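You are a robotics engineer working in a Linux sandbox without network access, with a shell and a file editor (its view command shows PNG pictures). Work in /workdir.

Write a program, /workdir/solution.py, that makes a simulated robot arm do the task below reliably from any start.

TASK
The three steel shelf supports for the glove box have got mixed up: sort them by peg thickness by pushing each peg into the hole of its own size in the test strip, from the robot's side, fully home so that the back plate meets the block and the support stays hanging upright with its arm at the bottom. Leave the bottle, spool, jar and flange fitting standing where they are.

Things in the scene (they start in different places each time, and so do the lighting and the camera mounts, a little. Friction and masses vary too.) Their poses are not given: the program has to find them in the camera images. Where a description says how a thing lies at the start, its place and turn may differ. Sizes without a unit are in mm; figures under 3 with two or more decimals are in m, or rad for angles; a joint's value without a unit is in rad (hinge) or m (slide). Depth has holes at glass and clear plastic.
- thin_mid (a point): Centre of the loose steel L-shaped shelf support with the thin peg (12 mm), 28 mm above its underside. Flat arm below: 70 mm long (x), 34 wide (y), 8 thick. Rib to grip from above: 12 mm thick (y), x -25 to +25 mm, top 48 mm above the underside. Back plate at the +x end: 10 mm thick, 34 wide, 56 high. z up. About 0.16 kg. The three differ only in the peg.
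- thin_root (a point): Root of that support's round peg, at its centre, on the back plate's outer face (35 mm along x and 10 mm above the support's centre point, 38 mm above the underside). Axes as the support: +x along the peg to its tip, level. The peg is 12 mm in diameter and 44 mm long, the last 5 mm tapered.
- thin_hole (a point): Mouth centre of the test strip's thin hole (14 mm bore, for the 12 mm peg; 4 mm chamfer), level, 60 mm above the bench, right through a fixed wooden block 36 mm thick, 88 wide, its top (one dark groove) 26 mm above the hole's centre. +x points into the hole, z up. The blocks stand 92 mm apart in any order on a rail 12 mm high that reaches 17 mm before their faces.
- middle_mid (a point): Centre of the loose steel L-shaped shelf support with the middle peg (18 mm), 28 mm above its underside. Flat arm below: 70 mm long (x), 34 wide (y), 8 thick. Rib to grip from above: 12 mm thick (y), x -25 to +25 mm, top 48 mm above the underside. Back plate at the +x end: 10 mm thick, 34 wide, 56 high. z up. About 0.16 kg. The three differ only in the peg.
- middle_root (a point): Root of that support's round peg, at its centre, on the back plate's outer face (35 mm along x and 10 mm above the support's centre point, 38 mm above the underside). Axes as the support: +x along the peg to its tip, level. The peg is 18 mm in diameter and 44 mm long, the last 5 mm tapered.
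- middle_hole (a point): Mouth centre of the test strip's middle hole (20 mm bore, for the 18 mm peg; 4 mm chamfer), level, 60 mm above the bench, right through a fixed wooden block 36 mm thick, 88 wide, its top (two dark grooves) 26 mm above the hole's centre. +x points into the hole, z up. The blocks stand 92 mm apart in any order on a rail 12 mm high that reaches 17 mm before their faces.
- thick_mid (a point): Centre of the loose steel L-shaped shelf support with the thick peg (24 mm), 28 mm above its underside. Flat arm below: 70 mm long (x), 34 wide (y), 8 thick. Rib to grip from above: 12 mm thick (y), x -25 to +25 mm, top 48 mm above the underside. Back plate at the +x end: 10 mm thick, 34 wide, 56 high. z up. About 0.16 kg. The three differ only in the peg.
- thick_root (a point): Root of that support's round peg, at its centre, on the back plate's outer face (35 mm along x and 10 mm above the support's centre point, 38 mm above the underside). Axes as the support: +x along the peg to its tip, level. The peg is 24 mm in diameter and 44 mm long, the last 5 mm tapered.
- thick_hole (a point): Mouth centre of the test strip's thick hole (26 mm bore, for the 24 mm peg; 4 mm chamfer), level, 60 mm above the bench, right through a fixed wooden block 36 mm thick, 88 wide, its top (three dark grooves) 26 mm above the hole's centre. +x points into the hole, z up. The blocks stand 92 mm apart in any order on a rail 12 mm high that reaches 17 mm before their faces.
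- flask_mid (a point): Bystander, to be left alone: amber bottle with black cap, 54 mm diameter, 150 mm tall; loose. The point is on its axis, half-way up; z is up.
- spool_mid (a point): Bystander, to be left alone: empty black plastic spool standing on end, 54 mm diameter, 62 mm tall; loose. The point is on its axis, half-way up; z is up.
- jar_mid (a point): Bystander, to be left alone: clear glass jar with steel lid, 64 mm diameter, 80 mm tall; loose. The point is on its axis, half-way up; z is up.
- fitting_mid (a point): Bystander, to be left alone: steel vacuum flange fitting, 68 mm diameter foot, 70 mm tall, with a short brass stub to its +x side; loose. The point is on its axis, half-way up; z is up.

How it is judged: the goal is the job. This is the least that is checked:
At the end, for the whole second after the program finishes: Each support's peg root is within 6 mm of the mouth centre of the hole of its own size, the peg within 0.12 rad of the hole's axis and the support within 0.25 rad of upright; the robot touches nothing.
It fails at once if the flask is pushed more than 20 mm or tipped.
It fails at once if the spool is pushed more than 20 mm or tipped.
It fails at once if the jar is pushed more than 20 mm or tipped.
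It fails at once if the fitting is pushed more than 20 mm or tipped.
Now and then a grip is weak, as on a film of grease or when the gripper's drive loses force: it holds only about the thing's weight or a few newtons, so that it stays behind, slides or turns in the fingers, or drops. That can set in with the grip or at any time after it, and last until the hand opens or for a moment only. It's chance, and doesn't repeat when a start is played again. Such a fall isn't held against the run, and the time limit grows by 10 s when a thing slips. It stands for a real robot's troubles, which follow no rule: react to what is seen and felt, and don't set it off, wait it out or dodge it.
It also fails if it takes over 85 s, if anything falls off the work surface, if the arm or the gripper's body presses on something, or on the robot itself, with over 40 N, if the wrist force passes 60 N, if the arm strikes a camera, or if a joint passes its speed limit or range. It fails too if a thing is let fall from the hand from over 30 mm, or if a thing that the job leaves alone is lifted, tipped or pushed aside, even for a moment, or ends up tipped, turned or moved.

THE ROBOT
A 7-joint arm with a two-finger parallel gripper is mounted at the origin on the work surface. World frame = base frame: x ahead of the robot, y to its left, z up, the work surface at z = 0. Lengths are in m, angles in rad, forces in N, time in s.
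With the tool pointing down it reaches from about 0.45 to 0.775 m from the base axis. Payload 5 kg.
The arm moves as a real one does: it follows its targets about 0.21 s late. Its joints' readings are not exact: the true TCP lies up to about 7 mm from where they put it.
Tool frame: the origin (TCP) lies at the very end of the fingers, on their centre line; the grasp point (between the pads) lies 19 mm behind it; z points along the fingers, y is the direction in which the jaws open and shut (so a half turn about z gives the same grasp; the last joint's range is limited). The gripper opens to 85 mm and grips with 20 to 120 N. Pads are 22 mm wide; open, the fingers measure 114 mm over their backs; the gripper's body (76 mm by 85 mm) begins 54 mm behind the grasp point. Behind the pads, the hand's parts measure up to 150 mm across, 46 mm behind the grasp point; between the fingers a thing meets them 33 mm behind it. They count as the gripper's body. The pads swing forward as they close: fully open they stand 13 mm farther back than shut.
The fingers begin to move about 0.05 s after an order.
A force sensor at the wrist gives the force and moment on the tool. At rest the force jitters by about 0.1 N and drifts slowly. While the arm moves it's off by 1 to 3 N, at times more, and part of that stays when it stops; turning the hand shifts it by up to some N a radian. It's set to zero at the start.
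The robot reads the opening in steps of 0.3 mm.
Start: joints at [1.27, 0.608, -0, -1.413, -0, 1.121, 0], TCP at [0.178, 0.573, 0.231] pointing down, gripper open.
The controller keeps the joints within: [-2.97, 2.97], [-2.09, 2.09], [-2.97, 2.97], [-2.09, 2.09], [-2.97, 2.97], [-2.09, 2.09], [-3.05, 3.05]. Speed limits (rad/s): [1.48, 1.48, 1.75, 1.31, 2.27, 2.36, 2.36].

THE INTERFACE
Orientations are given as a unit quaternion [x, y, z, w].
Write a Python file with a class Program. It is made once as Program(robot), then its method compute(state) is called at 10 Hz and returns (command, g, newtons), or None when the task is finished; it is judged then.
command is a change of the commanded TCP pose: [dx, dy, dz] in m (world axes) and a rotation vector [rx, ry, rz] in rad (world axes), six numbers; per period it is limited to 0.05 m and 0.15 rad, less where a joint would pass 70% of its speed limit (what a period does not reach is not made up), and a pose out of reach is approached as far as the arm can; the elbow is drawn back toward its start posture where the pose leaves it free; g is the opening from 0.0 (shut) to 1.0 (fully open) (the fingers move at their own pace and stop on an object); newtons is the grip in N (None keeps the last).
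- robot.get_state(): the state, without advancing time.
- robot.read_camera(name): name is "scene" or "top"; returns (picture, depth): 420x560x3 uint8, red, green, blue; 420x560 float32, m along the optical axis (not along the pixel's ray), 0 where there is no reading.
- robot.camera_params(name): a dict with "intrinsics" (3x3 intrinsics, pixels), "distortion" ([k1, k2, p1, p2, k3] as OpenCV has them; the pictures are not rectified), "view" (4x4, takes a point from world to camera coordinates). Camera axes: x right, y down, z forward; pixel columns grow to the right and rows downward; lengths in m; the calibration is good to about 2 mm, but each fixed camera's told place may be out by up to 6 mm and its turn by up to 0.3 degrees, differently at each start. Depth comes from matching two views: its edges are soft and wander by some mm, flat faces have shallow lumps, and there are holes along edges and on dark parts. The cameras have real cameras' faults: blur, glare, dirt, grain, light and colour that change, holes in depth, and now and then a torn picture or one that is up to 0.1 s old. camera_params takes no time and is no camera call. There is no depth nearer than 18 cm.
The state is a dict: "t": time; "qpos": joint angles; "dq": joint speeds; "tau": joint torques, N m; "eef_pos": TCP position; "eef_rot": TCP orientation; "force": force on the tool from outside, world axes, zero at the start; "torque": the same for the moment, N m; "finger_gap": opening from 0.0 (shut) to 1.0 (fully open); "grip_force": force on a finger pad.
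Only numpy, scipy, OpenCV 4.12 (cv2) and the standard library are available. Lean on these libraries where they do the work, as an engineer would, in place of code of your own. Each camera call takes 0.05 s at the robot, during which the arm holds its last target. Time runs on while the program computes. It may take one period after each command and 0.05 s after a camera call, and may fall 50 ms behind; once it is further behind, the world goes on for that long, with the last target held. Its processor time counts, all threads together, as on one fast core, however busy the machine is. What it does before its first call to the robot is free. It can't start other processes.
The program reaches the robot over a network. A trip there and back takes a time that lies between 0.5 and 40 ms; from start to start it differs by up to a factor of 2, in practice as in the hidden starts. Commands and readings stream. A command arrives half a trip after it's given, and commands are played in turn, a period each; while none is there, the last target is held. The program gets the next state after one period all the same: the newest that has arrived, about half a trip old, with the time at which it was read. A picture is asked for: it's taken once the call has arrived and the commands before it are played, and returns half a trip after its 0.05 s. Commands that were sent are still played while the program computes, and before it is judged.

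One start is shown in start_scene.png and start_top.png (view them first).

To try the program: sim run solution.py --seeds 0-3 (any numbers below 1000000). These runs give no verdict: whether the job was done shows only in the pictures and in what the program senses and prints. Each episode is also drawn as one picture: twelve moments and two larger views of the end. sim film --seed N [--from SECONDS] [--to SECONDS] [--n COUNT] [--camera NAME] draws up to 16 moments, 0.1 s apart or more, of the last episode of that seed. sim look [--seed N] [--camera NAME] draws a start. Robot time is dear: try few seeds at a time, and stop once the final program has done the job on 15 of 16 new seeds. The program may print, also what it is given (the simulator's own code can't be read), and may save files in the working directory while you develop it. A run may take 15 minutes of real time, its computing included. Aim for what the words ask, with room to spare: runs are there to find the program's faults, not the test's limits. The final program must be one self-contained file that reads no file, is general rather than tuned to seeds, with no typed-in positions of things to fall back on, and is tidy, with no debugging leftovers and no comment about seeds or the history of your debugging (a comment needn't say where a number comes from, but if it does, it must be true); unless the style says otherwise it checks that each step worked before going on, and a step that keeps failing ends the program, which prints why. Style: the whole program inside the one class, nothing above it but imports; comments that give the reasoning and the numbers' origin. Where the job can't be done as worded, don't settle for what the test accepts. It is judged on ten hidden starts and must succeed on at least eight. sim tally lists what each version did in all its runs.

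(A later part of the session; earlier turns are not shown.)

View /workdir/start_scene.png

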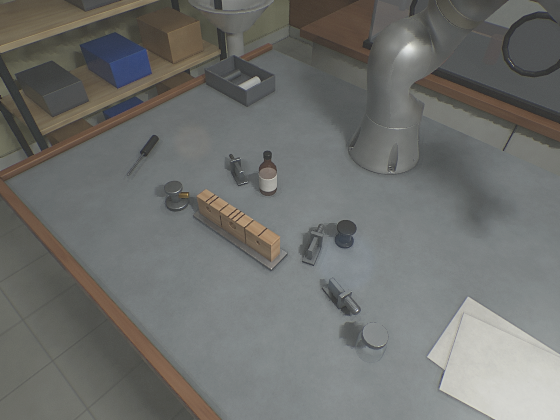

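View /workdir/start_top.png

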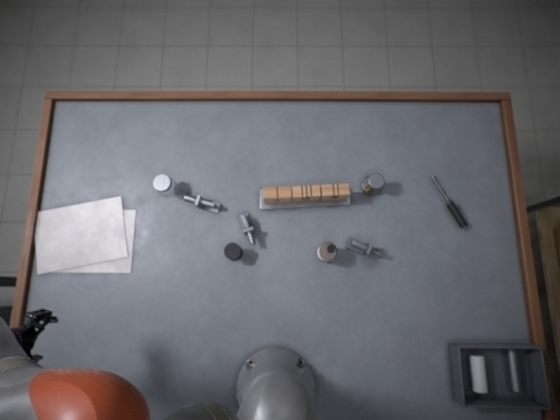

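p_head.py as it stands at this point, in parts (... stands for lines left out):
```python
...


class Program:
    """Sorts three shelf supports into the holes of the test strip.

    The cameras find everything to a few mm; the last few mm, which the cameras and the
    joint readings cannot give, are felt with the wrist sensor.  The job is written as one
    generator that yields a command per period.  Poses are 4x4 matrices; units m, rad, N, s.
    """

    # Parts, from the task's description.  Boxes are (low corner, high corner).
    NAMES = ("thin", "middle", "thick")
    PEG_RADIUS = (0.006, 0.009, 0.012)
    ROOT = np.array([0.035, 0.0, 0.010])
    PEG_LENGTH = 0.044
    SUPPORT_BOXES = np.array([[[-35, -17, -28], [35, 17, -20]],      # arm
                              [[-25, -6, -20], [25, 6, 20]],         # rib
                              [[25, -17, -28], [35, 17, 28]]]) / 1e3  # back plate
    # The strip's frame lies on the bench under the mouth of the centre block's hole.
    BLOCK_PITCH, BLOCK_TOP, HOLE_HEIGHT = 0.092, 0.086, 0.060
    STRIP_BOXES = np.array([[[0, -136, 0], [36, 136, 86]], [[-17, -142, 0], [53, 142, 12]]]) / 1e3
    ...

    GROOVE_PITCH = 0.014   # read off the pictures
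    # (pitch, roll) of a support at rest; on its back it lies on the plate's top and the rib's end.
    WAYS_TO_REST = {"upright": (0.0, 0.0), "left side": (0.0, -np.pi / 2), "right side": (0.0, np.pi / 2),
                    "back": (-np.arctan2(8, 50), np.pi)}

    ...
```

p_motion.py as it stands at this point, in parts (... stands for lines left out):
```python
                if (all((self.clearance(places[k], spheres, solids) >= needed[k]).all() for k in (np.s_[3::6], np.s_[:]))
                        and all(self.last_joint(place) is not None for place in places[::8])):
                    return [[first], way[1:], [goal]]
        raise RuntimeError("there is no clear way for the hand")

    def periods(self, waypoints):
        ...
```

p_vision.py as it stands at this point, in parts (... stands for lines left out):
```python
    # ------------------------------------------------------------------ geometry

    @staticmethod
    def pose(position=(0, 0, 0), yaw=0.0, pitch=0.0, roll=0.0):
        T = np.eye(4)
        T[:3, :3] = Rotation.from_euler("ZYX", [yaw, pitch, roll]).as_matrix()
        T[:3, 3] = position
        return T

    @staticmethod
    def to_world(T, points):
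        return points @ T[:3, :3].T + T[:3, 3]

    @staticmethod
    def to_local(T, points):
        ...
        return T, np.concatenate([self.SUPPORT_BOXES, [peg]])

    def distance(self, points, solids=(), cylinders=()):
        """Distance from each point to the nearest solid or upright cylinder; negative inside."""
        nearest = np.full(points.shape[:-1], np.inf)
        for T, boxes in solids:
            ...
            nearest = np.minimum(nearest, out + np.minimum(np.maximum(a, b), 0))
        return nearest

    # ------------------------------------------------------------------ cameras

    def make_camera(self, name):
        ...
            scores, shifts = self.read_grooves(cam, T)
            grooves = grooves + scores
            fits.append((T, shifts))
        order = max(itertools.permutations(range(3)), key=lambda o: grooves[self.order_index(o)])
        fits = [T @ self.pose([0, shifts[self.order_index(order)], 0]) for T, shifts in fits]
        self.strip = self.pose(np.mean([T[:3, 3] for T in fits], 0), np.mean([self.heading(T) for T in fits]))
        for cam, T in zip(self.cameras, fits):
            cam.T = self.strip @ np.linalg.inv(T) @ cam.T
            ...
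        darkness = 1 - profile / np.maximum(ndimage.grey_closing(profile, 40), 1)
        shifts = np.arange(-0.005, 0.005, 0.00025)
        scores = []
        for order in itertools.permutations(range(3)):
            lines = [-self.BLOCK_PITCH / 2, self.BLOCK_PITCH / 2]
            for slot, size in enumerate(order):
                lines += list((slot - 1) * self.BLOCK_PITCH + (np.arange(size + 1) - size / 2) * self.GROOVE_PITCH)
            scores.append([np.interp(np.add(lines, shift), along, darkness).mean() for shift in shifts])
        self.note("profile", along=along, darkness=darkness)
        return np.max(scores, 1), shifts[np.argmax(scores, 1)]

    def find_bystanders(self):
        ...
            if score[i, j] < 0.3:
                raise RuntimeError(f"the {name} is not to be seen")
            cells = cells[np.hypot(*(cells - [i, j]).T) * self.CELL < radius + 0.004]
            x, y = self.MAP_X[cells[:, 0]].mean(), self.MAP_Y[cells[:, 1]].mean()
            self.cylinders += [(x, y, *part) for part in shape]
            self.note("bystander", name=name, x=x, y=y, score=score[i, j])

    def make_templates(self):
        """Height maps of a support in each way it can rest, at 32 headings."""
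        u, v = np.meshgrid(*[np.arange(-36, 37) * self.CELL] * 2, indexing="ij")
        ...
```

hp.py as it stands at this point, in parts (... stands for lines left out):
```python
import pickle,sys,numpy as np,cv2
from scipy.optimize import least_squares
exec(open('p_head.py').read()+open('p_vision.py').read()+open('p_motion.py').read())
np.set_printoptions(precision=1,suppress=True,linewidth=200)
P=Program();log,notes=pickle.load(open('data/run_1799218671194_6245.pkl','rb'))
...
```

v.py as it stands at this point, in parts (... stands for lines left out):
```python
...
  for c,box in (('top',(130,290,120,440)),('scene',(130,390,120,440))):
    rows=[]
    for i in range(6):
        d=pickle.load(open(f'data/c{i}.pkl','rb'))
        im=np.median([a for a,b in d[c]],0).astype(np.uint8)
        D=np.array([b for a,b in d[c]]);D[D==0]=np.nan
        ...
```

```bash
cd /workdir; cat > solution.py <<'E'
import itertools
from types import SimpleNamespace

import cv2
import numpy as np
from scipy import ndimage
from scipy.optimize import least_squares, linear_sum_assignment
from scipy.spatial.transform import Rotation


class Program:
    """Sorts three shelf supports into the holes of the test strip.

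    Things are found by fitting drawn depth to measured depth.  The cameras and the arm are each
    out by more than the pegs' 1 mm of play, so the scene camera also measures the hand before
    a grasp and the held support before it enters, and the wrist sensor guides the last bit.
    Whenever a step goes wrong, the arm stands aside, looks again and plans afresh.

    The job is one generator that yields a command a period.  Poses are 4x4 matrices; units are
    m, rad, N and s.  A support's `size` is 0, 1 or 2, from thin to thick.
    """

    class Mishap(Exception):
        """A step failed in a way that a fresh look and another try may mend."""

    # The parts, from the task's description.  Boxes are (low corner, high corner).
    NAMES = ("thin", "middle", "thick")
    PEG_RADIUS = (0.006, 0.009, 0.012)
    PEG_LENGTH, RIB = 0.044, 0.012
    ROOT = np.array([0.035, 0.0, 0.010])
    SUPPORT_BOXES = np.array([[[-35, -17, -28], [35, 17, -20]],        # arm
                              [[-25, -6, -20], [25, 6, 20]],           # rib
                              [[25, -17, -28], [35, 17, 28]]]) / 1e3   # back plate
    # (pitch, roll) in which a support can rest.  On its back it lies on the plate's top and the
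    # rib's end; on its nose, on the peg's tip and the plate's foot.
    WAYS_TO_REST = {"upright": (0.0, 0.0), "left side": (0.0, -np.pi / 2), "right side": (0.0, np.pi / 2),
                    "back": (-np.arctan2(8, 50), np.pi), "nose": (0.6, 0.0)}
    # The strip's frame lies on the bench under the mouth of the centre block's hole.  The rail's
    # length and the grooves' spacing are read off the pictures.
    BLOCK_PITCH, BLOCK_TOP, HOLE_HEIGHT, GROOVE_PITCH = 0.092, 0.086, 0.060, 0.014
    STRIP_BOXES = np.array([[[0, -136, 0], [36, 136, 86]], [[-17, -142, 0], [53, 142, 12]]]) / 1e3
    ORDERS = list(itertools.permutations(range(3)))
    # Bystanders: height and radius of the top face, then the upright cylinders (radius, top) that
    # enclose the thing.  What the task does not give is read off the pictures.
    BYSTANDERS = {"bottle": (0.150, 0.013, ((0.027, 0.098), (0.022, 0.110), (0.016, 0.118), (0.0135, 0.150))),
                  "jar": (0.080, 0.030, ((0.034, 0.080),)),
                  "fitting": (0.070, 0.027, ((0.044, 0.052), (0.029, 0.070))),
                  "spool": (0.062, 0.027, ((0.027, 0.062),))}

    # Maps seen from above cover the bench ahead of the arm, in cells a little under a pixel.
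    CELL = 0.0025
    MAP_X, MAP_Y = np.arange(0.28, 0.85, CELL), np.arange(-0.56, 0.56, CELL)
    DEPTH_BLUR = 1.2   # pixels: about the softness of the measured depth's edges

    # The hand's `place` is [x, y, z, yaw, pitch, roll], the angles counted from pointing down.
    DOWN = np.diag([1.0, -1.0, -1.0, 1.0])
    # Most a joint may turn in a period: 58 % of its speed limit, as the controller cuts at 70 %.
    JOINT_STEP = 0.058 * np.array([1.48, 1.48, 1.75, 1.31, 2.27, 2.36, 2.36])
    PAD = 0.012                     # the part of the pads that grips is centred this far behind the TCP
    FIRM, LIGHT = 80.0, 20.0        # grips: one that holds, one that lets a support turn or slide
    MARGIN = 0.018                  # kept from everything in passing
    AMPLE, LEAST = 0.012, 0.0015    # room at a grasp or an entry: enough, and the least worth trying
    # Yaw that a peg can have against its hole, by the depth of its tip.  Taper and chamfer leave
    # it free for 9 mm; after that r / cos(yaw) + tan(yaw) * (depth - 9 mm) / 2 <= r + 0.8 mm.
    SLANT_DEPTH = np.array([3, 9, 12, 15, 19, 24, 32, 40]) / 1e3
    SLANT_YAW = np.array([0.5, 0.33, 0.25, 0.185, 0.135, 0.095, 0.05, 0.0])

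    def __init__(self, robot):
        self.robot = robot
        self.templates = self.make_templates()
        self.grasps = self.make_grasps()
        self.loose = {}              # size: what was seen of each support that is not yet home
        self.hung = set()
        self.parked = set()
        self.gap, self.grip = 0.085, self.FIRM
        self.held = None             # the support in the hand, if any
        self.error = np.zeros(3)     # where the cameras see the TCP, less where the joints put it
        self.job = self.run()

    def compute(self, state):
        self.state = state
        try:
            return next(self.job, None)
        except RuntimeError as reason:
            print(f"Stopped: {reason}.")
            return None

    # ------------------------------------------------------------------ the job

    def run(self):
        self.cameras = self.top, self.scene = self.make_camera("top"), self.make_camera("scene")
        for cam in self.cameras:
            self.capture(cam, 6)
            self.level(cam)
        self.find_strip()
        self.find_bystanders()
        self.loose = self.find_supports([0, 1, 2], ["upright"], [])
        self.place = self.reported_place()
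        tries = [0, 0, 0]
        while self.loose:
            size, action = self.choose()
            tries[size] += 1
            if tries[size] > 6:
                raise RuntimeError(f"the {self.NAMES[size]} support is not home after six tries")
            try:
                yield from action
            except self.Mishap as mishap:
                print(f"{self.state['t']:.1f} s: the {self.NAMES[size]} support {mishap}.")
                yield from self.set_down()
            # A look takes some 4 s; the last one, a mere check, is not worth overrunning 85 s for.
            if size not in self.hung or (not self.loose and self.state["t"] < 78):
                yield from self.survey(size)
        print(f"{self.state['t']:.1f} s: all three supports are home.")

    def choose(self):
        """The next support and what to do with it: the one with the most room goes first, and of
        equals the one nearest the strip, which opens the way for the others."""
        sizes = sorted(self.loose, key=lambda s: np.linalg.norm(self.loose[s].T[:2, 3] - self.strip[:2, 3]))
        for size in sizes:
            if self.loose[size].depth is not None:
                return size, self.reseat(size)
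        fallen = [s for s in sizes if abs(self.angles(self.loose[s].T)[2]) > 0.7]
        plans = {s: self.plan(s, self.obstacles(s)) for s in sizes if s not in fallen}
        best = max(plans, key=lambda s: round(plans[s].merit, 3), default=None)
        if best is not None and plans[best].room >= 0.005:
            return best, self.hang(best, plans[best])
        for size in fallen:
            action = self.plan_righting(size)
            if action:
                return size, action
        # A support may block another's hole, or no one grasp may suit both its place and its hole.
        for size in plans:
            if size not in self.parked:
                action = self.plan_parking(size, max(plans[best].room + 0.001, self.LEAST))
                if action:
                    self.parked.add(size)
                    return size, action
        if best is None or plans[best].room < self.LEAST:
            raise RuntimeError("there is no room to bring the " + " or ".join(self.NAMES[s] for s in sizes)
                               + " support home without touching something else")
        return best, self.hang(best, plans[best])

    def hang(self, size, plan):
        self.note("phase", p="hang", size=size, plan=plan)
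        yield from self.pick(size, plan.pick, plan.G, plan.gap)
        start = self.place_for(self.entry_pose(size, plan.slant, -plan.standoff) @ plan.G)
        height = yield from self.carry(start)
        if height > start[2] + 0.015:
            yield from self.check_hold(3)
        yield from self.move([start])
        for _ in range(3):
            yield from self.check_hold(5)
            # Quickly to 4 mm before the mouth: the measurement is good to a mm or two.
            yield from self.move([self.entry_place(plan.slant, d) for d in (2e-3 - plan.standoff, -0.004)], 0.3)
            if (yield from self.push_home(plan.slant, -0.004, -plan.standoff)):
                return
        raise self.Mishap("does not go in")

    def reseat(self, size):
        """Grasp a support that hangs in its hole askew or not fully home, and finish the job."""
        self.note("phase", p="reseat", size=size)
        found = self.loose[size]
        # The jaws take out what roll the hand does not follow.
        roll = self.angles(found.T)[2]
        T = found.T @ self.turned_about(self.ROOT, roll=np.clip(roll, -0.45, 0.45) - roll)
        plan = self.plan(size, self.obstacles(size), T, [(0.0, -found.depth)])
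        if plan.room < self.LEAST:
            raise RuntimeError(f"there is no room to grasp the {self.NAMES[size]} support in its hole")
        yield from self.pick(size, plan.pick, plan.G, plan.gap, 2 * self.LIGHT)
        self.held.in_hole = True
        yield from self.move([self.entry_place(0.0, found.depth - 0.002)], 0.3)
        if not (yield from self.push_home(0.0, found.depth - 0.002, -0.016)):
            raise self.Mishap("does not go in")

    def relocate(self, size, pick, G, gap, put):
        """Set a support down elsewhere, and draw the hand back along its fingers."""
        self.note("phase", p="relocate", size=size, pick=pick, put=put)
        yield from self.pick(size, pick, G, gap)
        yield from self.carry(put + [0, 0, 0.025, 0, 0, 0])
        yield from self.set_down(put[2])
        yield from self.move([self.place - np.r_[0.04 * self.hand_pose(self.place)[:3, 2], 0, 0, 0]], 0.5)

    def survey(self, handled):
        """Stand aside and find every support again, first where it is expected."""
        self.note("phase", p="survey")
        side = 1.05 * (1 if self.place[1] > 0 else -1)
        aside = np.array([0.6 * np.cos(side), 0.6 * np.sin(side), 0.19, side, 0, 0])
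        aside[3] -= np.clip(self.joints(self.place)[0][0, 6], -2.5, 2.5)
        solids = self.obstacles(None if handled in self.hung else handled)
        yield from self.cross(aside, [(h, self.room_for(self.hand_spheres(self.gap), solids)) for h in (0.19, 0.26)])
        for cam in self.cameras:
            self.capture(cam, 4)
        strip = [(self.strip, self.STRIP_BOXES)]
        seen = {}
        for size in range(3):
            others = strip + [solid for s, solid in self.support_solids().items() if s not in (size, handled)]
            if size in self.hung or size == handled or self.loose[size].depth is not None:
                seen[size] = self.fit_in_hole(size, others)
            else:
                patches = self.patches_around(self.loose[size].T, others)
                seen[size] = self.fit_on_bench(patches, self.loose[size].T, self.PEG_RADIUS[size])
        self.note("seen", seen=dict(seen))
        doubtful = [s for s in seen if seen[s].quality < 0.8]
        sure = [self.support_solid(seen[s].T, s) for s in seen if s not in doubtful]
        for size, found in self.find_supports(doubtful, self.WAYS_TO_REST, sure).items():
            seen[size] = max(seen[size], found, key=lambda f: f.quality)
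        self.note("seen", seen=dict(seen))
        for size, found in seen.items():
            if found.quality < 0.4:
                raise RuntimeError(f"the {self.NAMES[size]} support is not to be seen")
        # Half of what the task allows is good enough to leave alone.
        self.hung = {s for s, f in seen.items() if f.depth is not None
                     and f.depth > self.PEG_LENGTH - 0.0035 and abs(self.angles(f.T)[2]) < 0.14}
        self.loose = {s: f for s, f in seen.items() if s not in self.hung}

    # ------------------------------------------------------------------ handling

    def pick(self, size, place, G, gap, grip=FIRM):
        """Grasp a support from above.  G is the hand's pose in the support's frame."""
        self.gap, self.grip = gap, grip
        width = self.RIB if G[0, 3] < self.ROOT[0] else 2 * self.PEG_RADIUS[size]
        room = self.room_for(self.hand_spheres(gap), self.obstacles())
        yield from self.cross(place, [(h, room) for h in (0.12, 0.18, 0.26)])
        self.measure_hand()
        yield from self.move([np.r_[place[:2], self.place[2], place[3:]]])
        yield from self.move([place])
        yield from self.settle()
        self.gap = 0.0
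        yield from self.wait(4)
        self.note("phase", p="closed")
        if abs(self.state["finger_gap"] * 0.085 - width) > 0.004:
            self.gap = gap
            raise self.Mishap("was missed by the fingers")
        self.held = SimpleNamespace(size=size, G=G, gap=gap, width=self.state["finger_gap"] * 0.085, in_hole=False)

    def carry(self, goal):
        """Carry the held support to above the goal, and return the hand's height.  It goes as low
        as it can and round the bystanders: should it fall, it falls little and on none of them."""
        size, solids = self.held.size, self.obstacles(self.held.size)
        hand = self.room_for(self.hand_spheres(self.held.width), solids)
        spheres = self.support_spheres(size, np.linalg.inv(self.held.G))
        over = self.room_for(spheres, solids)
        around = self.room_for(spheres, solids, [(x, y, radius, 1.0) for x, y, radius, _ in self.cylinders])
        levels = [(goal[2] + rise, lambda p: np.minimum(hand(p), around(p))) for rise in (0, 0.018, 0.056, 0.086)]
        levels += [(goal[2] + rise, lambda p: np.minimum(hand(p), over(p))) for rise in (0.1, 0.16, 0.22)]
        yield from self.cross(goal, levels, 0.75)
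        self.note("phase", p="carried", h=self.place[2] - goal[2])
        return self.place[2]

    def check_hold(self, frames):
        """Measure how the support really sits in the hand.  The jaws fix its yaw and roll."""
        yield from self.settle()
        self.capture(self.scene, frames)
        size, hand = self.held.size, self.hand_pose(self.place)
        expected = hand @ np.linalg.inv(self.held.G)
        spheres = self.hand_spheres(self.held.width)
        centres, solids = self.to_world(hand, spheres[:, :3]), self.obstacles(size)

        def foreign(points):
            to_hand = (np.linalg.norm(points[..., None, :] - centres, axis=-1) - spheres[:, 3]).min(-1)
            local = self.to_local(expected, points)
            return (((to_hand < 0.003) & (local[..., 0] < 0.02)) | (local[..., 2] > 0.045)
                    | ((self.distance(points, solids[1:], self.cylinders) < 0.005) & (points[..., 2] > 0.006)))

        reach = np.array([[[-0.035, -0.017, -0.06], [0.079, 0.017, 0.028]]])
        patches = [self.make_patch(self.scene, (expected, reach), solids[:1], foreign)]
        pads = self.to_world(self.held.G, np.array([0, 0, -self.PAD]))
        fits = []
        for pitch, drop in ((0, 0), (0, 0.016), (0.4, 0.004), (0.8, 0.004), (1.2, 0.004)):
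            def placed(p):
                return expected @ self.pose(p[:3] - [0, 0, drop]) @ self.turned_about(pads, pitch=pitch + p[3])
            fits.append(self.fit_support(patches, placed, [0.001, 0.001, 0.001, 0.03], self.PEG_RADIUS[size]))
            if fits[-1].quality > 0.85:
                break
        found = max(fits, key=lambda f: f.quality)
        moved = np.linalg.inv(expected) @ found.T
        self.note("inhand", size=size, pre=expected, cam=SimpleNamespace(**vars(self.scene)), place=self.place,
                  root=self.to_world(moved, self.ROOT) - self.ROOT, pitch=self.angles(moved)[1], q=[f.quality for f in fits])
        if found.quality < 0.4:
            raise self.Mishap("is not to be seen in the hand")
        self.held.G = np.linalg.inv(found.T) @ hand
        # More than the arm's error can account for: the grip is not to be trusted.
        if abs(self.angles(moved)[1]) > 0.12 or np.linalg.norm(self.to_world(moved, pads) - pads) > 0.011:
            raise self.Mishap("has slipped in the hand")

    def push_home(self, slant, depth, way_out):
        """Push the peg in from the given depth of its tip, giving way to side forces, and let go
        once the plate meets the block.  If it sticks, draw back to `way_out` and return False.

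        Contact is about 12 N/mm stiff and the arm runs three periods behind, so the hand creeps
        where contact is due, and against resistance leads the arm by only 1.2 mm (15 N)."""
        size, axes = self.held.size, self.strip[:3, :3]
        yield from self.settle()
        self.note("phase", p="insert", A=axes, base=self.entry_place(0, 0)[:3] - self.error)
        zero, shift, trail = self.state["force"], np.zeros(3), []
        for _ in range(160):
            force = (self.state["force"] - zero) @ axes
            reached = depth - (self.place - self.reported_place())[:3] @ axes[:, 0]
            self.held.in_hole = reached > 0.02
            trail = trail + [reached] if force[0] < -7 else []
            at_end = reached > self.PEG_LENGTH - 0.0035
            patience = 4 if at_end else 12
            if len(trail) >= patience and reached - trail[-patience] < 0.0004:
                break
            if reached > self.PEG_LENGTH + 0.007:
                raise self.Mishap("gave way in the hand while being pushed")
            if force[0] < -5:
                depth = min(depth + 0.0004, reached + 0.0012)
            elif depth > self.PEG_LENGTH - 0.0045:
                depth += 0.00055
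            else:
                depth += 0.0008 if depth < (0.028 if slant else 0.016) else 0.0013
            if not (at_end and force[0] < -5):
                shift = self.give_way(shift, force)
            yield from self.step(self.entry_place(slant, depth) + np.r_[axes @ shift, 0, 0, 0], 45)
        self.note("phase", p="stopped", reached=reached, shift=shift, force=force)
        if at_end:
            yield from self.step(self.entry_place(slant, reached + 0.0003) + np.r_[axes @ shift, 0, 0, 0], 45)
            yield from self.let_go()
            del self.loose[size]
            self.hung.add(size)
            return True
        print(f"{self.state['t']:.1f} s: the {self.NAMES[size]} peg sticks {reached * 1e3:.0f} mm in.")
        for depth in np.arange(reached, way_out, -0.0015):
            self.held.in_hole = depth > 0.015
            shift = self.give_way(shift, (self.state["force"] - zero) @ axes)
            yield from self.step(self.entry_place(slant, depth) + np.r_[axes @ shift, 0, 0, 0], 45)
        return False

    @staticmethod
    def give_way(shift, force):
        """Shift the hand with the side force, by about a third of the deflection each period.
        The first newton may be the sensor's own."""
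        side = np.r_[0, force[1:] - np.clip(force[1:], -1, 1)]
        return np.clip(shift + np.clip(3e-5 * side, -0.0004, 0.0004), -0.008, 0.008)

    def set_down(self, height=None):
        """Lower whatever is held onto the bench and let go.  Under a light grip a support that
        has turned in the fingers is pressed flat again.  `height` is the TCP's when it is down."""
        held, self.grip = self.held, self.LIGHT
        if held and not held.in_hole:
            self.held = None
            hand = self.hand_pose(self.place)
            T = hand @ np.linalg.inv(held.G)
            touch = self.place[2] - T[2, 3] + self.resting(T, self.PEG_RADIUS[held.size])[2, 3]
            if height is None:
                # Standing flat, the support has its centre 28 mm up, and the pads where they grip it.
                flat = self.to_world(held.G, np.array([0, 0, -self.PAD]))[2] + 0.028 + self.PAD * hand[2, 2]
                height = min(flat, touch)
            if self.place[2] > touch + 0.025:
                yield from self.move([np.r_[self.place[:2], touch + 0.02, self.place[3:]]], 0.6, 55)
            yield from self.settle(55)
            zero = self.state["force"][2]
            while self.place[2] > height - 0.005:
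                near = self.place[2] < height + 0.005
                if self.state["force"][2] - zero > (6 if near else 22):
                    break
                yield from self.step(self.place - [0, 0, 0.0009 if near else 0.003, 0, 0, 0], np.inf)
            self.note("phase", p="down", z=self.place[2], height=height, touch=touch)
        self.held = held
        yield from self.let_go()

    def let_go(self):
        if self.held:
            self.gap, self.held = self.held.gap, None
        for _ in range(4):
            yield from self.step(limit=np.inf)

    # ------------------------------------------------------------------ planning

    def make_grasps(self):
        """Ways to grip the rib that keep clear of the support's arm and plate, each with a cost in
        the same unit as room.  Best is upright, low and forward, near the centre of mass; a tilted,
        high or narrow grasp keeps the hand's wide parts from something tall."""
        own = [(np.eye(4), self.SUPPORT_BOXES[[0, 2]])]
        grasps = []
        for x, z, pitch, gap in itertools.product((0.005, -0.002, -0.009, -0.016), (0.002, 0.008, 0.013),
                                                  (0, 0.2, -0.2, 0.4, -0.4, 0.6, -0.6), (0.036, 0.026)):
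            G = self.pose([x, 0, z], pitch=pitch) @ self.DOWN @ self.pose([0, 0, self.PAD])
            if self.room_for(self.hand_spheres(self.RIB), own, [])(self.hand_place(G))[0] > 0.005:
                cost = 0.06 * (0.005 - x) + 0.15 * (z - 0.002) + 0.006 * abs(pitch) + 0.1 * (0.036 - gap)
                grasps.append(SimpleNamespace(G=G, gap=gap, cost=cost))
        return sorted(grasps, key=lambda g: g.cost)

    def entry_pose(self, size, slant, depth):
        """The support's pose with its tip at a depth in the hole.  With a slant it comes in yawed,
        its tail swung clear of something before the strip, and straightens as the bore demands."""
        yaw = np.sign(slant) * min(abs(slant), np.interp(depth, self.SLANT_DEPTH, self.SLANT_YAW))
        pivot = max(0.004, (depth - 0.001) / 2)   # half-way along the length that is in the bore
        return (self.holes[size] @ self.pose([pivot, 0, 0], yaw)
                @ self.pose([depth - pivot - self.PEG_LENGTH, 0, 0] - self.ROOT))

    def entry_place(self, slant, depth):
        place = self.hand_place(self.entry_pose(self.held.size, slant, depth) @ self.held.G)
        place[3] = self.place[3] + self.wrap(place[3] - self.place[3])
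        return place

    def plan(self, size, solids, T=None, entries=None):
        """The grasp and the entry (slant, standoff) that leave the most room for their cost."""
        T = self.loose[size].T if T is None else T
        entries = entries or [(0.0, 0.018), (0.0, 0.010), *((s * a, 0.012) for a in (0.17, 0.33, 0.48) for s in (1, -1))]
        # Support and hand along each entry.  Only the support may touch the strip.
        body = self.support_spheres(size, np.eye(4))
        paths = []
        for slant, standoff in entries:
            path = np.array([self.entry_pose(size, slant, d) for d in np.linspace(-standoff, self.PEG_LENGTH + 0.004, 13)])
            room = self.room_at(path, body, solids[1:], self.cylinders).min()
            paths.append((slant, standoff, path, room, 0.006 * abs(slant) + 0.1 * max(0.018 - abs(standoff), 0)))
        best = SimpleNamespace(merit=-1.0, room=-1.0)
        for grasp in self.grasps:
            if self.AMPLE - grasp.cost <= best.merit:
                break
            at_pick = self.room_at((T @ grasp.G)[None], self.hand_spheres(grasp.gap), solids, self.cylinders)[0]
            for slant, standoff, path, room, cost in paths:
                room, cost = min(room, at_pick, self.AMPLE), cost + grasp.cost
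                if room - cost <= best.merit:
                    continue
                room = min(room, self.room_at(path @ grasp.G, self.hand_spheres(self.RIB), solids, self.cylinders).min(),
                           self.room_at(path[-2:] @ grasp.G, self.hand_spheres(grasp.gap), solids, self.cylinders).min())
                if room - cost <= best.merit:
                    continue
                for G in (grasp.G, grasp.G @ self.pose(yaw=np.pi)):
                    places = [self.place_for(S @ G) for S in (T, path[0], path[-1])]
                    if all(p is not None for p in places) and abs(places[1][3] - places[2][3]) < 1:
                        best = SimpleNamespace(merit=room - cost, room=room, G=G, gap=grasp.gap, pick=places[0],
                                               slant=slant, standoff=standoff)
                        break
        return best

    def plan_parking(self, size, needed):
        """Move a support to open bench, if both that and its entry from there leave the room needed."""
        T, solids = self.loose[size].T, self.obstacles(size)
        fixed = [solids[0]] + [self.support_solid(self.home(s), s) for s in self.hung]
        rooms = [min(self.room_at((T @ g.G)[None], self.hand_spheres(g.gap), solids, self.cylinders)[0], self.AMPLE)
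                 for g in self.grasps]
        options = [(g.G, g.gap) for room, g in sorted(zip(rooms, self.grasps), key=lambda o: o[1].cost - o[0])
                   if room >= needed]
        return self.plan_relocation(size, options[:8], 0.0, lambda S: self.plan(size, fixed, S).room >= needed)

    def plan_righting(self, size):
        """Take a fallen support by its peg and roll it 1.25 rad towards upright.  From its side that
        is well past its tipping point (0.6 rad from upright), so it settles on its arm."""
        T = self.loose[size].T
        roll = self.angles(T)[2]
        sense = np.sign(roll)
        # The hand starts leaning against the roll, to end with its outer links clear of the bench.
        G = (self.pose(self.ROOT + [0.025, 0, 0], roll=0.12 * sense - roll) @ self.DOWN @ self.pose([0, 0, 0.008]))
        gap = 2 * self.PEG_RADIUS[size] + 0.016
        if self.room_at((T @ G)[None], self.hand_spheres(gap), self.obstacles(size), self.cylinders)[0] < self.LEAST:
            return None
        return self.plan_relocation(size, [(G, gap)], roll - 1.25 * sense, lambda S: True)

    def plan_relocation(self, size, options, roll, suits):
        """Find the nearest open spot, off the approaches to the holes, where one of the grasps can
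        set the support down with the given roll.  Returns the action, or None."""
        T = self.loose[size].T
        approaches = (self.strip, np.array([[[-0.125, -0.11, 0], [0, 0.11, 0.03]]]))
        solids = self.obstacles(size) + [approaches]
        rest = self.resting(self.pose(roll=roll), self.PEG_RADIUS[size])
        yaw = self.angles(T)[0]
        spots = sorted(itertools.product(np.arange(0.42, 0.68, 0.035), np.arange(-0.36, 0.37, 0.04), np.arange(-4, 4) * np.pi / 4),
                       key=lambda s: np.hypot(s[0] - T[0, 3], s[1] - T[1, 3]) + 0.08 * abs(s[2]))
        spots = np.array([self.pose([x, y, 0], yaw + turn) @ rest for x, y, turn in spots])
        spots = spots[self.room_at(spots, self.support_spheres(size, np.eye(4)), solids, self.cylinders) > 0.025]
        for G, gap in options:
            free = spots[self.room_at(spots @ G, self.hand_spheres(0.05), solids, self.cylinders) > self.MARGIN]
            for flipped in (G, G @ self.pose(yaw=np.pi)):
                pick = self.place_for(T @ flipped)
                if pick is None:
                    continue
                # Tried with room to spare in the joints, since the hand also lifts and draws back there.
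                puts = ((S, self.place_for(S @ flipped, spare=0.15)) for S in free)
                for S, put in itertools.islice(((S, put) for S, put in puts if put is not None), 3):
                    if suits(S):
                        return self.relocate(size, pick, flipped, gap, put)
        return None

    def route(self, goal, levels):
        """Level waypoints from above the hand to above the goal, round a corner if need be.
        `levels` are (height, room function), in order of preference."""
        for height, room in levels:
            first, last = self.place.copy(), goal.copy()
            first[2] = last[2] = max(height, min(self.place[2], 0.18))
            # Near its ends, a way may be as tight as they are; but lifting must not make them worse.
            ends = room([first, last])
            if np.any(ends < np.minimum(room([self.place, goal]) - 0.001, 0.008)):
                continue
            ways = [[first, last]]
            for dx, dy, turned in itertools.product((-0.1, -0.05, 0, 0.05, 0.1), (-0.12, -0.06, 0, 0.06, 0.12), (0, 0.5, 1)):
                corner = np.r_[(first[:3] + last[:3]) / 2 + [dx, dy, 0], first[3:] + turned * (last[3:] - first[3:])]
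                ways.append([first, corner, last])
            for way in sorted(ways, key=lambda w: (len(w), self.lengths(w).sum())):
                # The ramps and the arm's lag round a corner off over some 45 mm.
                places = ndimage.gaussian_filter1d(self.subdivide(way), 4.5, axis=0, mode="nearest")
                places[[0, -1]] = first, last
                gone = np.arange(len(places)) * 0.002
                needed = np.minimum(self.MARGIN, np.minimum(ends[0] + gone, ends[1] + gone[::-1]) - 0.003)
                if (all(np.all(room(places[k]) >= needed[k]) for k in (np.s_[len(places) // 12::7], np.s_[:]))
                        and self.joints(places, spare=-0.04)[1].all()):
                    return way
        raise RuntimeError("there is no clear way for the hand")

    @staticmethod
    def lengths(waypoints):
        """The length of each leg, a radian counting as the 0.1 m that it moves a peg's tip."""
        return np.linalg.norm(np.diff(waypoints, axis=0) * [1, 1, 1, 0.1, 0.1, 0.1], axis=1)

    def subdivide(self, waypoints):
        """Places every 10 mm along the waypoints."""
        along = np.r_[0, np.cumsum(self.lengths(waypoints) + 1e-9)]
        marks = np.linspace(0, along[-1], int(along[-1] / 0.01) + 2)
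        return np.array([np.interp(marks, along, column) for column in np.transpose(waypoints)]).T

    # ------------------------------------------------------------------ the arm

    def hand_pose(self, place):
        return self.pose(place[:3], *place[3:]) @ self.DOWN

    def hand_poses(self, places):
        places = np.atleast_2d(places)
        T = np.tile(np.eye(4), (len(places), 1, 1))
        T[:, :3, :3], T[:, :3, 3] = Rotation.from_euler("ZYX", places[:, 3:]).as_matrix(), places[:, :3]
        return T @ self.DOWN

    def hand_place(self, T):
        return np.r_[T[:3, 3], self.angles(T @ self.DOWN)]

    def reported_place(self):
        T = self.pose(self.state["eef_pos"] + self.error)
        T[:3, :3] = Rotation.from_quat(self.state["eef_rot"]).as_matrix()
        return self.hand_place(T)

    def joints(self, places, spare=0.0):
        """Joint angles for places, with the elbow up, and whether they are in range with some to
        spare.  The last is not wrapped.  The lengths (shoulder height 0.36, upper arm 0.42, forearm
        0.40, wrist to TCP 0.30) are a KUKA iiwa 14's with this hand; they fit the start pose given."""
        places, T = np.atleast_2d(places), self.hand_poses(places)
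        wrist = T[:, :3, 3] - 0.30 * T[:, :3, 2] - [0, 0, 0.36]
        span = np.linalg.norm(wrist, axis=1)
        base = np.arctan2(wrist[:, 1], wrist[:, 0])
        elbow = np.arccos(np.clip((span ** 2 - 0.42 ** 2 - 0.40 ** 2) / (2 * 0.42 * 0.40), -1, 1))
        shoulder = np.arccos(wrist[:, 2] / span) - np.arctan2(0.40 * np.sin(elbow), 0.42 + 0.40 * np.cos(elbow))
        forearm = Rotation.from_euler("ZY", np.c_[base, shoulder + elbow])
        twist, bend, last = (forearm.inv() * Rotation.from_matrix(T[:, :3, :3])).as_euler("ZYZ").T
        last = base - places[:, 3] + self.wrap(last - np.pi - base + places[:, 3])
        in_range = ((np.abs(elbow - 1.28) < 0.79 - spare) & (np.abs(bend - 1.14) < 0.86 - spare)
                    & (np.abs(twist) < 2.5) & (np.abs(last) < 2.97 - spare))
        return np.c_[base, shoulder, 0 * base, -elbow, twist, bend, last], in_range

    def place_for(self, T, spare=0.0):
        """The place that gives the hand pose T, or None if the arm cannot take it."""
        place = self.hand_place(T)
        last = self.joints(place)[0][0, 6]
        place[3] += last - self.wrap(last)
        return place if self.joints(place, spare)[1][0] else None

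    def step(self, place=None, limit=30):
        """One period: command a place (or stay), then check the grip and the wrist force."""
        place = self.place if place is None else np.array(place)
        turn = Rotation.from_matrix(self.hand_pose(place)[:3, :3] @ self.hand_pose(self.place)[:3, :3].T)
        command = np.r_[place[:3] - self.place[:3], turn.as_rotvec()]
        self.place = place
        yield command, self.gap / 0.085, self.grip
        if self.held and self.state["finger_gap"] * 0.085 < self.held.width - 0.005:
            self.gap, self.held = self.held.gap, None
            raise self.Mishap("has left the hand")
        if np.linalg.norm(self.state["force"]) > limit:
            yield from self.step(np.r_[self.reported_place()[:3], self.place[3:]], np.inf)
            raise self.Mishap("or the hand has run into something")

    def wait(self, periods):
        for _ in range(periods):
            yield from self.step(limit=45)

    def settle(self, limit=30):
        """Wait for the arm to reach its target.  If it stops short, the controller has dropped part
        of a command, and the rest is ordered again."""
        for waited in range(20):
            goal, actual = self.place, self.reported_place()
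            miss = goal - actual
            miss[3:] = self.wrap(miss[3:])
            if np.abs(miss[:3]).max() < 0.0006 and np.abs(miss[3:]).max() < 0.006:
                return
            if waited == 10 and np.linalg.norm(self.state["force"]) < 8:
                self.place = goal - miss
                yield from self.move([goal], 0.5, limit)
            yield from self.step(limit=limit)

    def move(self, waypoints, pace=1.0, limit=30):
        """Follow waypoints as fast as the joints allow, ramping the speed over three periods."""
        places = self.subdivide([self.place, *waypoints])
        legs, turns = np.diff(places, axis=0), np.abs(np.diff(self.joints(places)[0], axis=0))
        periods = np.max([(turns / self.JOINT_STEP).max(1), np.linalg.norm(legs[:, :3], axis=1) / 0.042,
                          np.linalg.norm(legs[:, 3:], axis=1) / 0.135], 0) / pace
        clock = np.r_[0, np.cumsum(periods + 1e-9)]
        if clock[-1] > 1e-3:
            ticks = np.linspace(0, clock[-1], int(np.ceil(clock[-1])) + 1)
            places = np.array([np.interp(np.r_[ticks, clock[-1]], clock, column) for column in places.T]).T
            for place in ndimage.uniform_filter1d(places, 3, axis=0, mode="nearest"):
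                yield from self.step(place, limit)

    def cross(self, goal, levels, pace=1.0):
        """Go straight up, then across to above the goal, and come to rest."""
        way = self.route(goal, levels)
        yield from self.move(way[:1])
        yield from self.move(way[1:], pace)
        yield from self.settle()

    # ------------------------------------------------------------------ geometry

    @staticmethod
    def pose(position=(0, 0, 0), yaw=0.0, pitch=0.0, roll=0.0):
        T = np.eye(4)
        T[:3, :3] = Rotation.from_euler("ZYX", [yaw, pitch, roll]).as_matrix()
        T[:3, 3] = position
        return T

    def turned_about(self, point, yaw=0.0, pitch=0.0, roll=0.0):
        return self.pose(point, yaw, pitch, roll) @ self.pose(-point)

    @staticmethod
    def angles(T):
        return Rotation.from_matrix(T[:3, :3]).as_euler("ZYX")

    @staticmethod
    def to_world(T, points):
        return points @ T[:3, :3].T + T[:3, 3]

    @staticmethod
    def to_local(T, points):
        return (points - T[:3, 3]) @ T[:3, :3]

    @staticmethod
    def wrap(angle):
        return (angle + np.pi) % (2 * np.pi) - np.pi

    def home(self, size):
        return self.holes[size] @ self.pose(-self.ROOT)

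    def resting(self, T, peg_radius):
        """The pose raised or lowered until the support touches the bench."""
        corners = np.array([c for box in self.SUPPORT_BOXES for c in itertools.product(*box.T)])
        tip = self.to_world(T, self.ROOT + [self.PEG_LENGTH - peg_radius / 2, 0, 0])[2] - peg_radius
        return self.pose([0, 0, -min(self.to_world(T, corners)[:, 2].min(), tip)]) @ T

    def support_solid(self, T, size):
        """A support as a solid, that is (pose, boxes), its peg boxed in."""
        r = self.PEG_RADIUS[size]
        peg = [self.ROOT - [0, r, r], self.ROOT + [self.PEG_LENGTH, r, r]]
        return T, np.concatenate([self.SUPPORT_BOXES, [peg]])

    def support_solids(self):
        poses = {size: found.T for size, found in self.loose.items()} | {s: self.home(s) for s in self.hung}
        return {size: self.support_solid(T, size) for size, T in poses.items()}

    def obstacles(self, without=None):
        """The strip, then the supports."""
        return [(self.strip, self.STRIP_BOXES)] + [v for s, v in self.support_solids().items() if s != without]

    def support_spheres(self, size, T):
        """Spheres (x, y, z, radius) along the outline of a support that stands at T."""
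        r = self.PEG_RADIUS[size] * 1e3
        spheres = [(x, y, -26, 2) for x in (-33.5, -20, -4, 14, 33.5) for y in (-15.5, 15.5)] + [(-33, 0, -26, 2)]
        spheres += [(30, y, z, 5) for y in (-13, 13) for z in (0, 24)] + [(-20, 0, z, 6) for z in (-2, 15)]
        spheres += [(x, 0, 10, r) for x in (45, 58, 80 - r)]
        spheres = np.array(spheres) / 1e3
        return np.c_[self.to_world(T, spheres[:, :3]), spheres[:, 3]]

    @staticmethod
    def hand_spheres(gap):
        """The hand as spheres in the tool frame.  Most sizes are the task's; the outer links
        (134 mm across at small openings) and the wrist were checked against the pictures."""
        half, back = 500 * gap, 13 * (gap / 0.085) ** 2
        quarter = [(5, half + 7, back + b, 7) for b in (6, 18, 30, 42)]                        # finger
        quarter += [(6, half + 24, back + 52, 8), (13, half + 9, back + 52, 7)]                # knuckles
        quarter += [(6, 41 + half / 2, back + 71, 8), (6, 59, back + 90, 8), (6, 48, 104, 9)]  # outer links
        quarter += [(24, 28, 87, 14), (24, 28, 110, 14), (24, 0, 87, 14)]                      # body
        spheres = {(i * x, j * y, -b, r) for x, y, b, r in quarter for i in (1, -1) for j in (1, -1)}
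        spheres |= {(0, 0, -b, r) for b, r in ((115, 41), (140, 41), (170, 45), (205, 55), (245, 65), (300, 90))}
        return np.array(sorted(spheres)) / 1e3

    def distance(self, points, solids=(), cylinders=()):
        """Distance from each point to the nearest solid or upright cylinder; negative inside."""
        nearest = np.full(points.shape[:-1], np.inf)
        for T, boxes in solids:
            local = np.ascontiguousarray(np.moveaxis(self.to_local(T, points), -1, 0))
            for low, high in boxes:
                a, b, c = (np.maximum(low[i] - v, v - high[i]) for i, v in enumerate(local))
                out = np.sqrt(np.maximum(a, 0) ** 2 + np.maximum(b, 0) ** 2 + np.maximum(c, 0) ** 2)
                nearest = np.minimum(nearest, out + np.minimum(np.maximum(np.maximum(a, b), c), 0))
        for x, y, radius, top in cylinders:
            a = np.sqrt((points[..., 0] - x) ** 2 + (points[..., 1] - y) ** 2) - radius
            b = points[..., 2] - top
            out = np.sqrt(np.maximum(a, 0) ** 2 + np.maximum(b, 0) ** 2)
            nearest = np.minimum(nearest, out + np.minimum(np.maximum(a, b), 0))
        return nearest

    def room_at(self, poses, spheres, solids, cylinders):
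        """For each pose of a body made of spheres, its least distance from an obstacle."""
        centres = spheres[:, :3] @ poses[:, :3, :3].transpose(0, 2, 1) + poses[:, None, :3, 3]
        return (self.distance(centres, solids, cylinders) - spheres[:, 3]).min(1)

    def room_for(self, spheres, solids, cylinders=None):
        """The same as a function of the hand's places, for spheres in the tool frame."""
        cylinders = self.cylinders if cylinders is None else cylinders
        return lambda places: self.room_at(self.hand_poses(places), spheres, solids, cylinders)

E
python3 - <<'E'
v=open('p_vision.py').read()
a=v.index("    # ------------------------------------------------------------------ cameras");b=v.index("    def make_templates")
v=v[a:b]
v=v.replace("grooves[self.order_index(o)]","grooves[self.ORDERS.index(o)]")
v=v.replace('''        order = max(itertools.permutations(range(3)), key=lambda o: grooves[self.ORDERS.index(o)])
        fits = [T @ self.pose([0, shifts[self.order_index(order)], 0]) for T, shifts in fits]
''','''        order = self.ORDERS[np.argmax(grooves)]
        # The grooves place the blocks along the strip more sharply than the depth does.
        fits = [T @ self.pose([0, shifts[np.argmax(grooves)], 0]) for T, shifts in fits]
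''')
v=v.replace('''    @staticmethod
    def order_index(order):
        return list(itertools.permutations(range(3))).index(tuple(order))

''','').replace("for order in itertools.permutations(range(3)):","for order in self.ORDERS:").replace("self.heading(T)","self.angles(T)[0]")
v=v.replace('''        self.note("profile", along=along, darkness=darkness)\n''','')
v=v.replace('''            x, y = self.MAP_X[cells[:, 0]].mean(), self.MAP_Y[cells[:, 1]].mean()
''','''            cells = cells[heights[tuple(cells.T)] > np.median(heights[tuple(cells.T)]) - 0.003]
            x, y = self.MAP_X[cells[:, 0]].mean(), self.MAP_Y[cells[:, 1]].mean()
            if name == "bottle":
                # The hand must at times pass close by it, and its label says more than its small cap.
                shift = self.axis_shift(self.pose([x, y, 0]), [(0.025, 0.060, 0.027)])
                self.note("label", shift=shift)
                x, y = np.array([x, y]) + 0.6 * shift
''')
v+='''    def axis_shift(self, T, bands):
        """How far, in x and y, the scene camera sees a round thing from the z axis of T.  `bands`
        are (from z, to z, radius).  Zero if too little of it shows."""
        cam = self.scene
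        points = cam.cloud[ndimage.binary_erosion(cam.valid, iterations=2)]
        local = self.to_local(T, points[np.all(np.abs(points - T[:3, 3]) < 0.3, axis=1)])
        radii = np.full(len(local), np.nan)
        for low, high, radius in bands:
            radii[(local[:, 2] > low) & (local[:, 2] < high)] = radius
        near = np.abs(np.hypot(local[:, 0], local[:, 1]) - radii) < 0.016
        if near.sum() < 40:
            return np.zeros(2)
        local, radii = local[near, :2], radii[near]
        return least_squares(lambda p: np.linalg.norm(local - p @ T[:2, :2], axis=1) - radii, np.zeros(2),
                             loss="cauchy", f_scale=0.0015, x_scale=0.01).x

    def measure_hand(self):
        """Correct the hand's place by where its round parts are seen: the gripper's base and the
        arm's last link, whose radii were measured in the depth pictures."""
        self.capture(self.scene, 3)
        shift = self.axis_shift(self.hand_pose(self.place), [(-0.163, -0.135, 0.0365), (-0.225, -0.197, 0.0515)])
        self.note("hand", shift=shift, error=self.error.copy())
        self.error[:2] += shift
        self.place = self.place + np.r_[shift, 0, 0, 0, 0]

    def make_templates(self):
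        """Height maps of a support in each way it can rest, at 32 headings."""
        u, v = np.meshgrid(*[np.arange(-36, 37) * self.CELL] * 2, indexing="ij")
        rays = np.array([u.ravel(), v.ravel(), np.full(u.size, -10.0)]) / 10   # from 10 m up: all but parallel
        templates = {way: [] for way in self.WAYS_TO_REST}
        for (way, (pitch, roll)), yaw in itertools.product(self.WAYS_TO_REST.items(), np.arange(32) * np.pi / 16):
            T = self.resting(self.pose(yaw=yaw, pitch=pitch, roll=roll), self.PEG_RADIUS[1])
            depth = self.cast(self.to_local(T, np.array([0, 0, 10.0])), T[:3, :3].T @ rays,
                              self.SUPPORT_BOXES, self.PEG_RADIUS[1])
            heights = np.maximum(10 - depth, 0).reshape(u.shape).astype(np.float32)
            templates[way].append((T, cv2.GaussianBlur(heights, (0, 0), 1.5)))
        return templates

    def find_supports(self, sizes, ways, known):
        """Find supports of the given sizes on the bench, apart from the `known` solids: roughly by
        template in the top view, then by fitting in both views.  Sizes go by the pegs' radii."""
        known = [(self.strip, self.STRIP_BOXES), *known]
        rough = []
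        for _ in sizes:
            rough.append(self.match_templates(ways, known + [self.support_solid(r[0], 2) for r in rough]))
        found = []
        for k, starts in enumerate(rough):
            others = known + [self.support_solid(r[0], 2) for r in rough[:k] + rough[k + 1:]]
            patches = self.patches_around(starts[0], others)
            # From above a support looks much the same end for end, so both ends are tried.
            starts += [self.turned_about(self.middle(T), np.pi) @ T for T in starts[:2]]
            fits = [self.fit_on_bench(patches, T) for T in starts]
            best = min(fits, key=lambda f: f.cost)
            if len(ways) > 1:
                # One that has fallen may also lean on something.
                leaning = self.fit_support(patches, lambda p: best.T @ self.pose(p[:3], *p[3:]),
                                           [0.001] * 3 + [0.03] * 3, best.radius)
                fits.append(leaning)
                best = leaning if leaning.cost < 0.8 * best.cost else best
            self.note("fits", fits=fits)
            if len(ways) == 1 and best.quality < 0.5:
                raise RuntimeError("three upright supports are not to be seen")
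            found.append(best)
        misses = np.subtract.outer([f.radius for f in found], [self.PEG_RADIUS[s] for s in sizes])
        return {sizes[j]: found[i] for i, j in zip(*linear_sum_assignment(misses ** 2))}

    def match_templates(self, ways, known):
        """Rough poses of the plainest support in the top view: one for each way to rest, best first."""
        top = SimpleNamespace(**vars(self.top))
        struck = top.valid & (top.cloud[..., 2] > 0.006)
        points = top.cloud[struck]
        struck[struck] = (self.distance(points, known, self.cylinders) < 0.007) | (points[:, 2] > 0.085)
        top.valid = top.valid & ~ndimage.binary_dilation(struck)
        heights = self.height_map(top, 0.035)
        matches = []
        for way in ways:
            options = []
            for T, template in self.templates[way]:
                # By how much the support explains the heights better than a bare bench does.
                gain = 2 * cv2.filter2D(heights, -1, template) - (template ** 2).sum()
                i, j = np.unravel_index(gain.argmax(), gain.shape)
                options.append((gain[i, j], self.pose([self.MAP_X[i], self.MAP_Y[j], 0]) @ T))
            matches.append(max(options, key=lambda m: m[0]))
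        poses = [T for _, T in sorted(matches, key=lambda m: -m[0])]
        return [T for T in poses if np.linalg.norm(self.middle(T) - self.middle(poses[0])) < 0.05]

    def middle(self, T):
        """Half-way from the end of the rib to the tip of the peg."""
        return self.to_world(T, np.array([0.027, 0, 0]))

    def patches_around(self, T, others):
        """Both cameras' views of a support near T, without the other things (the strip first)."""
        def foreign(points):
            return (points[..., 2] > 0.095) | ((self.distance(points, others, self.cylinders) < 0.004)
                                               & (points[..., 2] > 0.006))
        return [self.make_patch(cam, self.support_solid(T, 2), others[:1], foreign) for cam in self.cameras]

    def fit_support(self, patches, placed, steps, radius=None):
        """Fit the pose `placed(p)`, and the peg's radius too unless it is given.  The quality is 1
        if the pictures show just what is drawn, and -1 if there is nothing there."""
        count = len(steps)

        def model(p):
            return placed(p[:count]), self.SUPPORT_BOXES, radius or self.PEG_RADIUS[1] + p[count]
        p, cost = self.fit(lambda p: self.misfit(patches, *model(p)), steps + ([] if radius else [0.0007]), 6)
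        T, _, fitted = model(p)
        bare = self.misfit(patches, T, self.SUPPORT_BOXES[:0])
        drawn = np.arcsinh(np.sinh(self.misfit(patches, *model(p))) - np.sinh(bare))
        quality = ((bare ** 2).sum() - 2 * cost) / max((drawn ** 2).sum(), 100)
        return SimpleNamespace(T=T, radius=fitted, cost=cost, quality=quality, depth=None)

    def fit_on_bench(self, patches, T, radius=None):
        return self.fit_support(patches, lambda p: self.pose([*p[:2], 0]) @ self.turned_about(self.middle(T), p[2]) @ T,
                                [0.001, 0.001, 0.03], radius)

    def fit_in_hole(self, size, others):
        """Fit a support that hangs by its peg: how deep, how far it droops and how it is turned."""
        patches = self.patches_around(self.entry_pose(size, 0.0, 0.03), others)
        fits = []
        for depth, roll in ((self.PEG_LENGTH, 0), (0.033, 0), (0.022, 0), (0.04, 0.6), (0.04, -0.6)):
            def placed(p):
                return (self.holes[size] @ self.pose([0, 0, -0.001], 0.2 * np.tanh(5 * p[1]), 0.25 * np.tanh(4 * p[2]), roll + p[3])
                        @ self.pose([depth + p[0] - self.PEG_LENGTH, 0, 0] - self.ROOT))
            fits.append(self.fit_support(patches, placed, [0.001, 0.02, 0.02, 0.04], self.PEG_RADIUS[size]))
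            if fits[-1].quality > 0.9:
                break
        best = min(fits, key=lambda f: f.cost)
        best.depth = self.PEG_LENGTH + self.to_local(self.holes[size], self.to_world(best.T, self.ROOT))[0]
        if best.depth < 0.012:   # too shallow to hang by
            best.quality = -1.0
        return best
'''
open('solution.py','a').write(v)
E
cp solution.py src.py
cat > tp.py <<'E'
# offline: perception + ideal-arm dry run of the planner
import pickle,time,sys,numpy as np,cv2
np.set_printoptions(precision=1,suppress=True,linewidth=200)
exec(open('src.py').read())
class R:
    def __init__(s,d): s.d=d;s.i=0
    def camera_params(s,n): return s.d[n+'_p']
    def read_camera(s,n): s.i+=1; return s.d[n][s.i%4]
N=[]
Program.note=lambda s,k,**v:N.append((k,v))
def one(i):
    N.clear();d=pickle.load(open(f'data/c{i}.pkl','rb'))
    p=Program(R(d));p.state=d['st']
    p.cameras=p.top,p.scene=[p.make_camera(n) for n in('top','scene')]
    for c in p.cameras:p.capture(c,4);p.level(c)
    p.find_strip();p.find_bystanders();p.loose=p.find_supports([0,1,2],['upright'],[]);p.place=p.reported_place()
    o='%d lab%s q%s'%(i,[v['shift']*1e3 for k,v in N if k=='label'][0],[tuple(sorted(round(float(f.quality),2) for f in v['fits'])) for k,v in N if k=='fits'])
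    p.settle=lambda *a:iter(());
    def step(place=None,limit=0):
        if place is not None:p.place=np.array(place)
        yield 0
    p.step=step;p.measure_hand=lambda:None
    p.hang=lambda s,pl:('hang',pl);p.relocate=lambda *a:('rel',a)
    while p.loose:
        t=time.process_time()
        try:
            s,(k,pl)=p.choose();t1=time.process_time()-t
            if k=='hang':
                p.state={'finger_gap':.012/.085};n=len(list(p.pick(s,pl.pick,pl.G,pl.gap)))
                st=p.place_for(p.entry_pose(s,pl.slant,-pl.standoff)@pl.G);m=len(list(p.carry(st)));h=p.place[2]-st[2]
                o+='\n   %d room %.1f G%s pitch %.1f gap %.0f slant %.2f/%.0f  n %d %d h %.0f cpu %.1f %.1f'%(s,pl.room*1e3,pl.G[[0,2],3]*1e3,np.arcsin(-pl.G[0,2]),pl.gap*1e3,pl.slant,pl.standoff*1e3,n,m,h*1e3,t1,time.process_time()-t-t1)
                p.place=p.entry_place(0,.044);p.held=None;del p.loose[s];p.hung.add(s)
            else:
                _,pick,G,gap,put=pl;p.state={'finger_gap':.012/.085};list(p.pick(s,pick,G,gap));list(p.carry(put+[0,0,.025,0,0,0]));p.held=None
                p.loose[s].T=p.hand_pose(put)@np.linalg.inv(G);o+='\n   %d PARK %s cpu %.1f'%(s,put*100,t1)
        except RuntimeError as e: o+='\n   FAIL %s'%e;break
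    return o
if __name__=='__main__':
    from multiprocessing import Pool
    cv2.setNumThreads(0)
    for o in Pool(4).map(one,[int(a) for a in sys.argv[1:]] or range(36)):print(o)
E
OPENBLAS_NUM_THREADS=1 python3 tp.py
```

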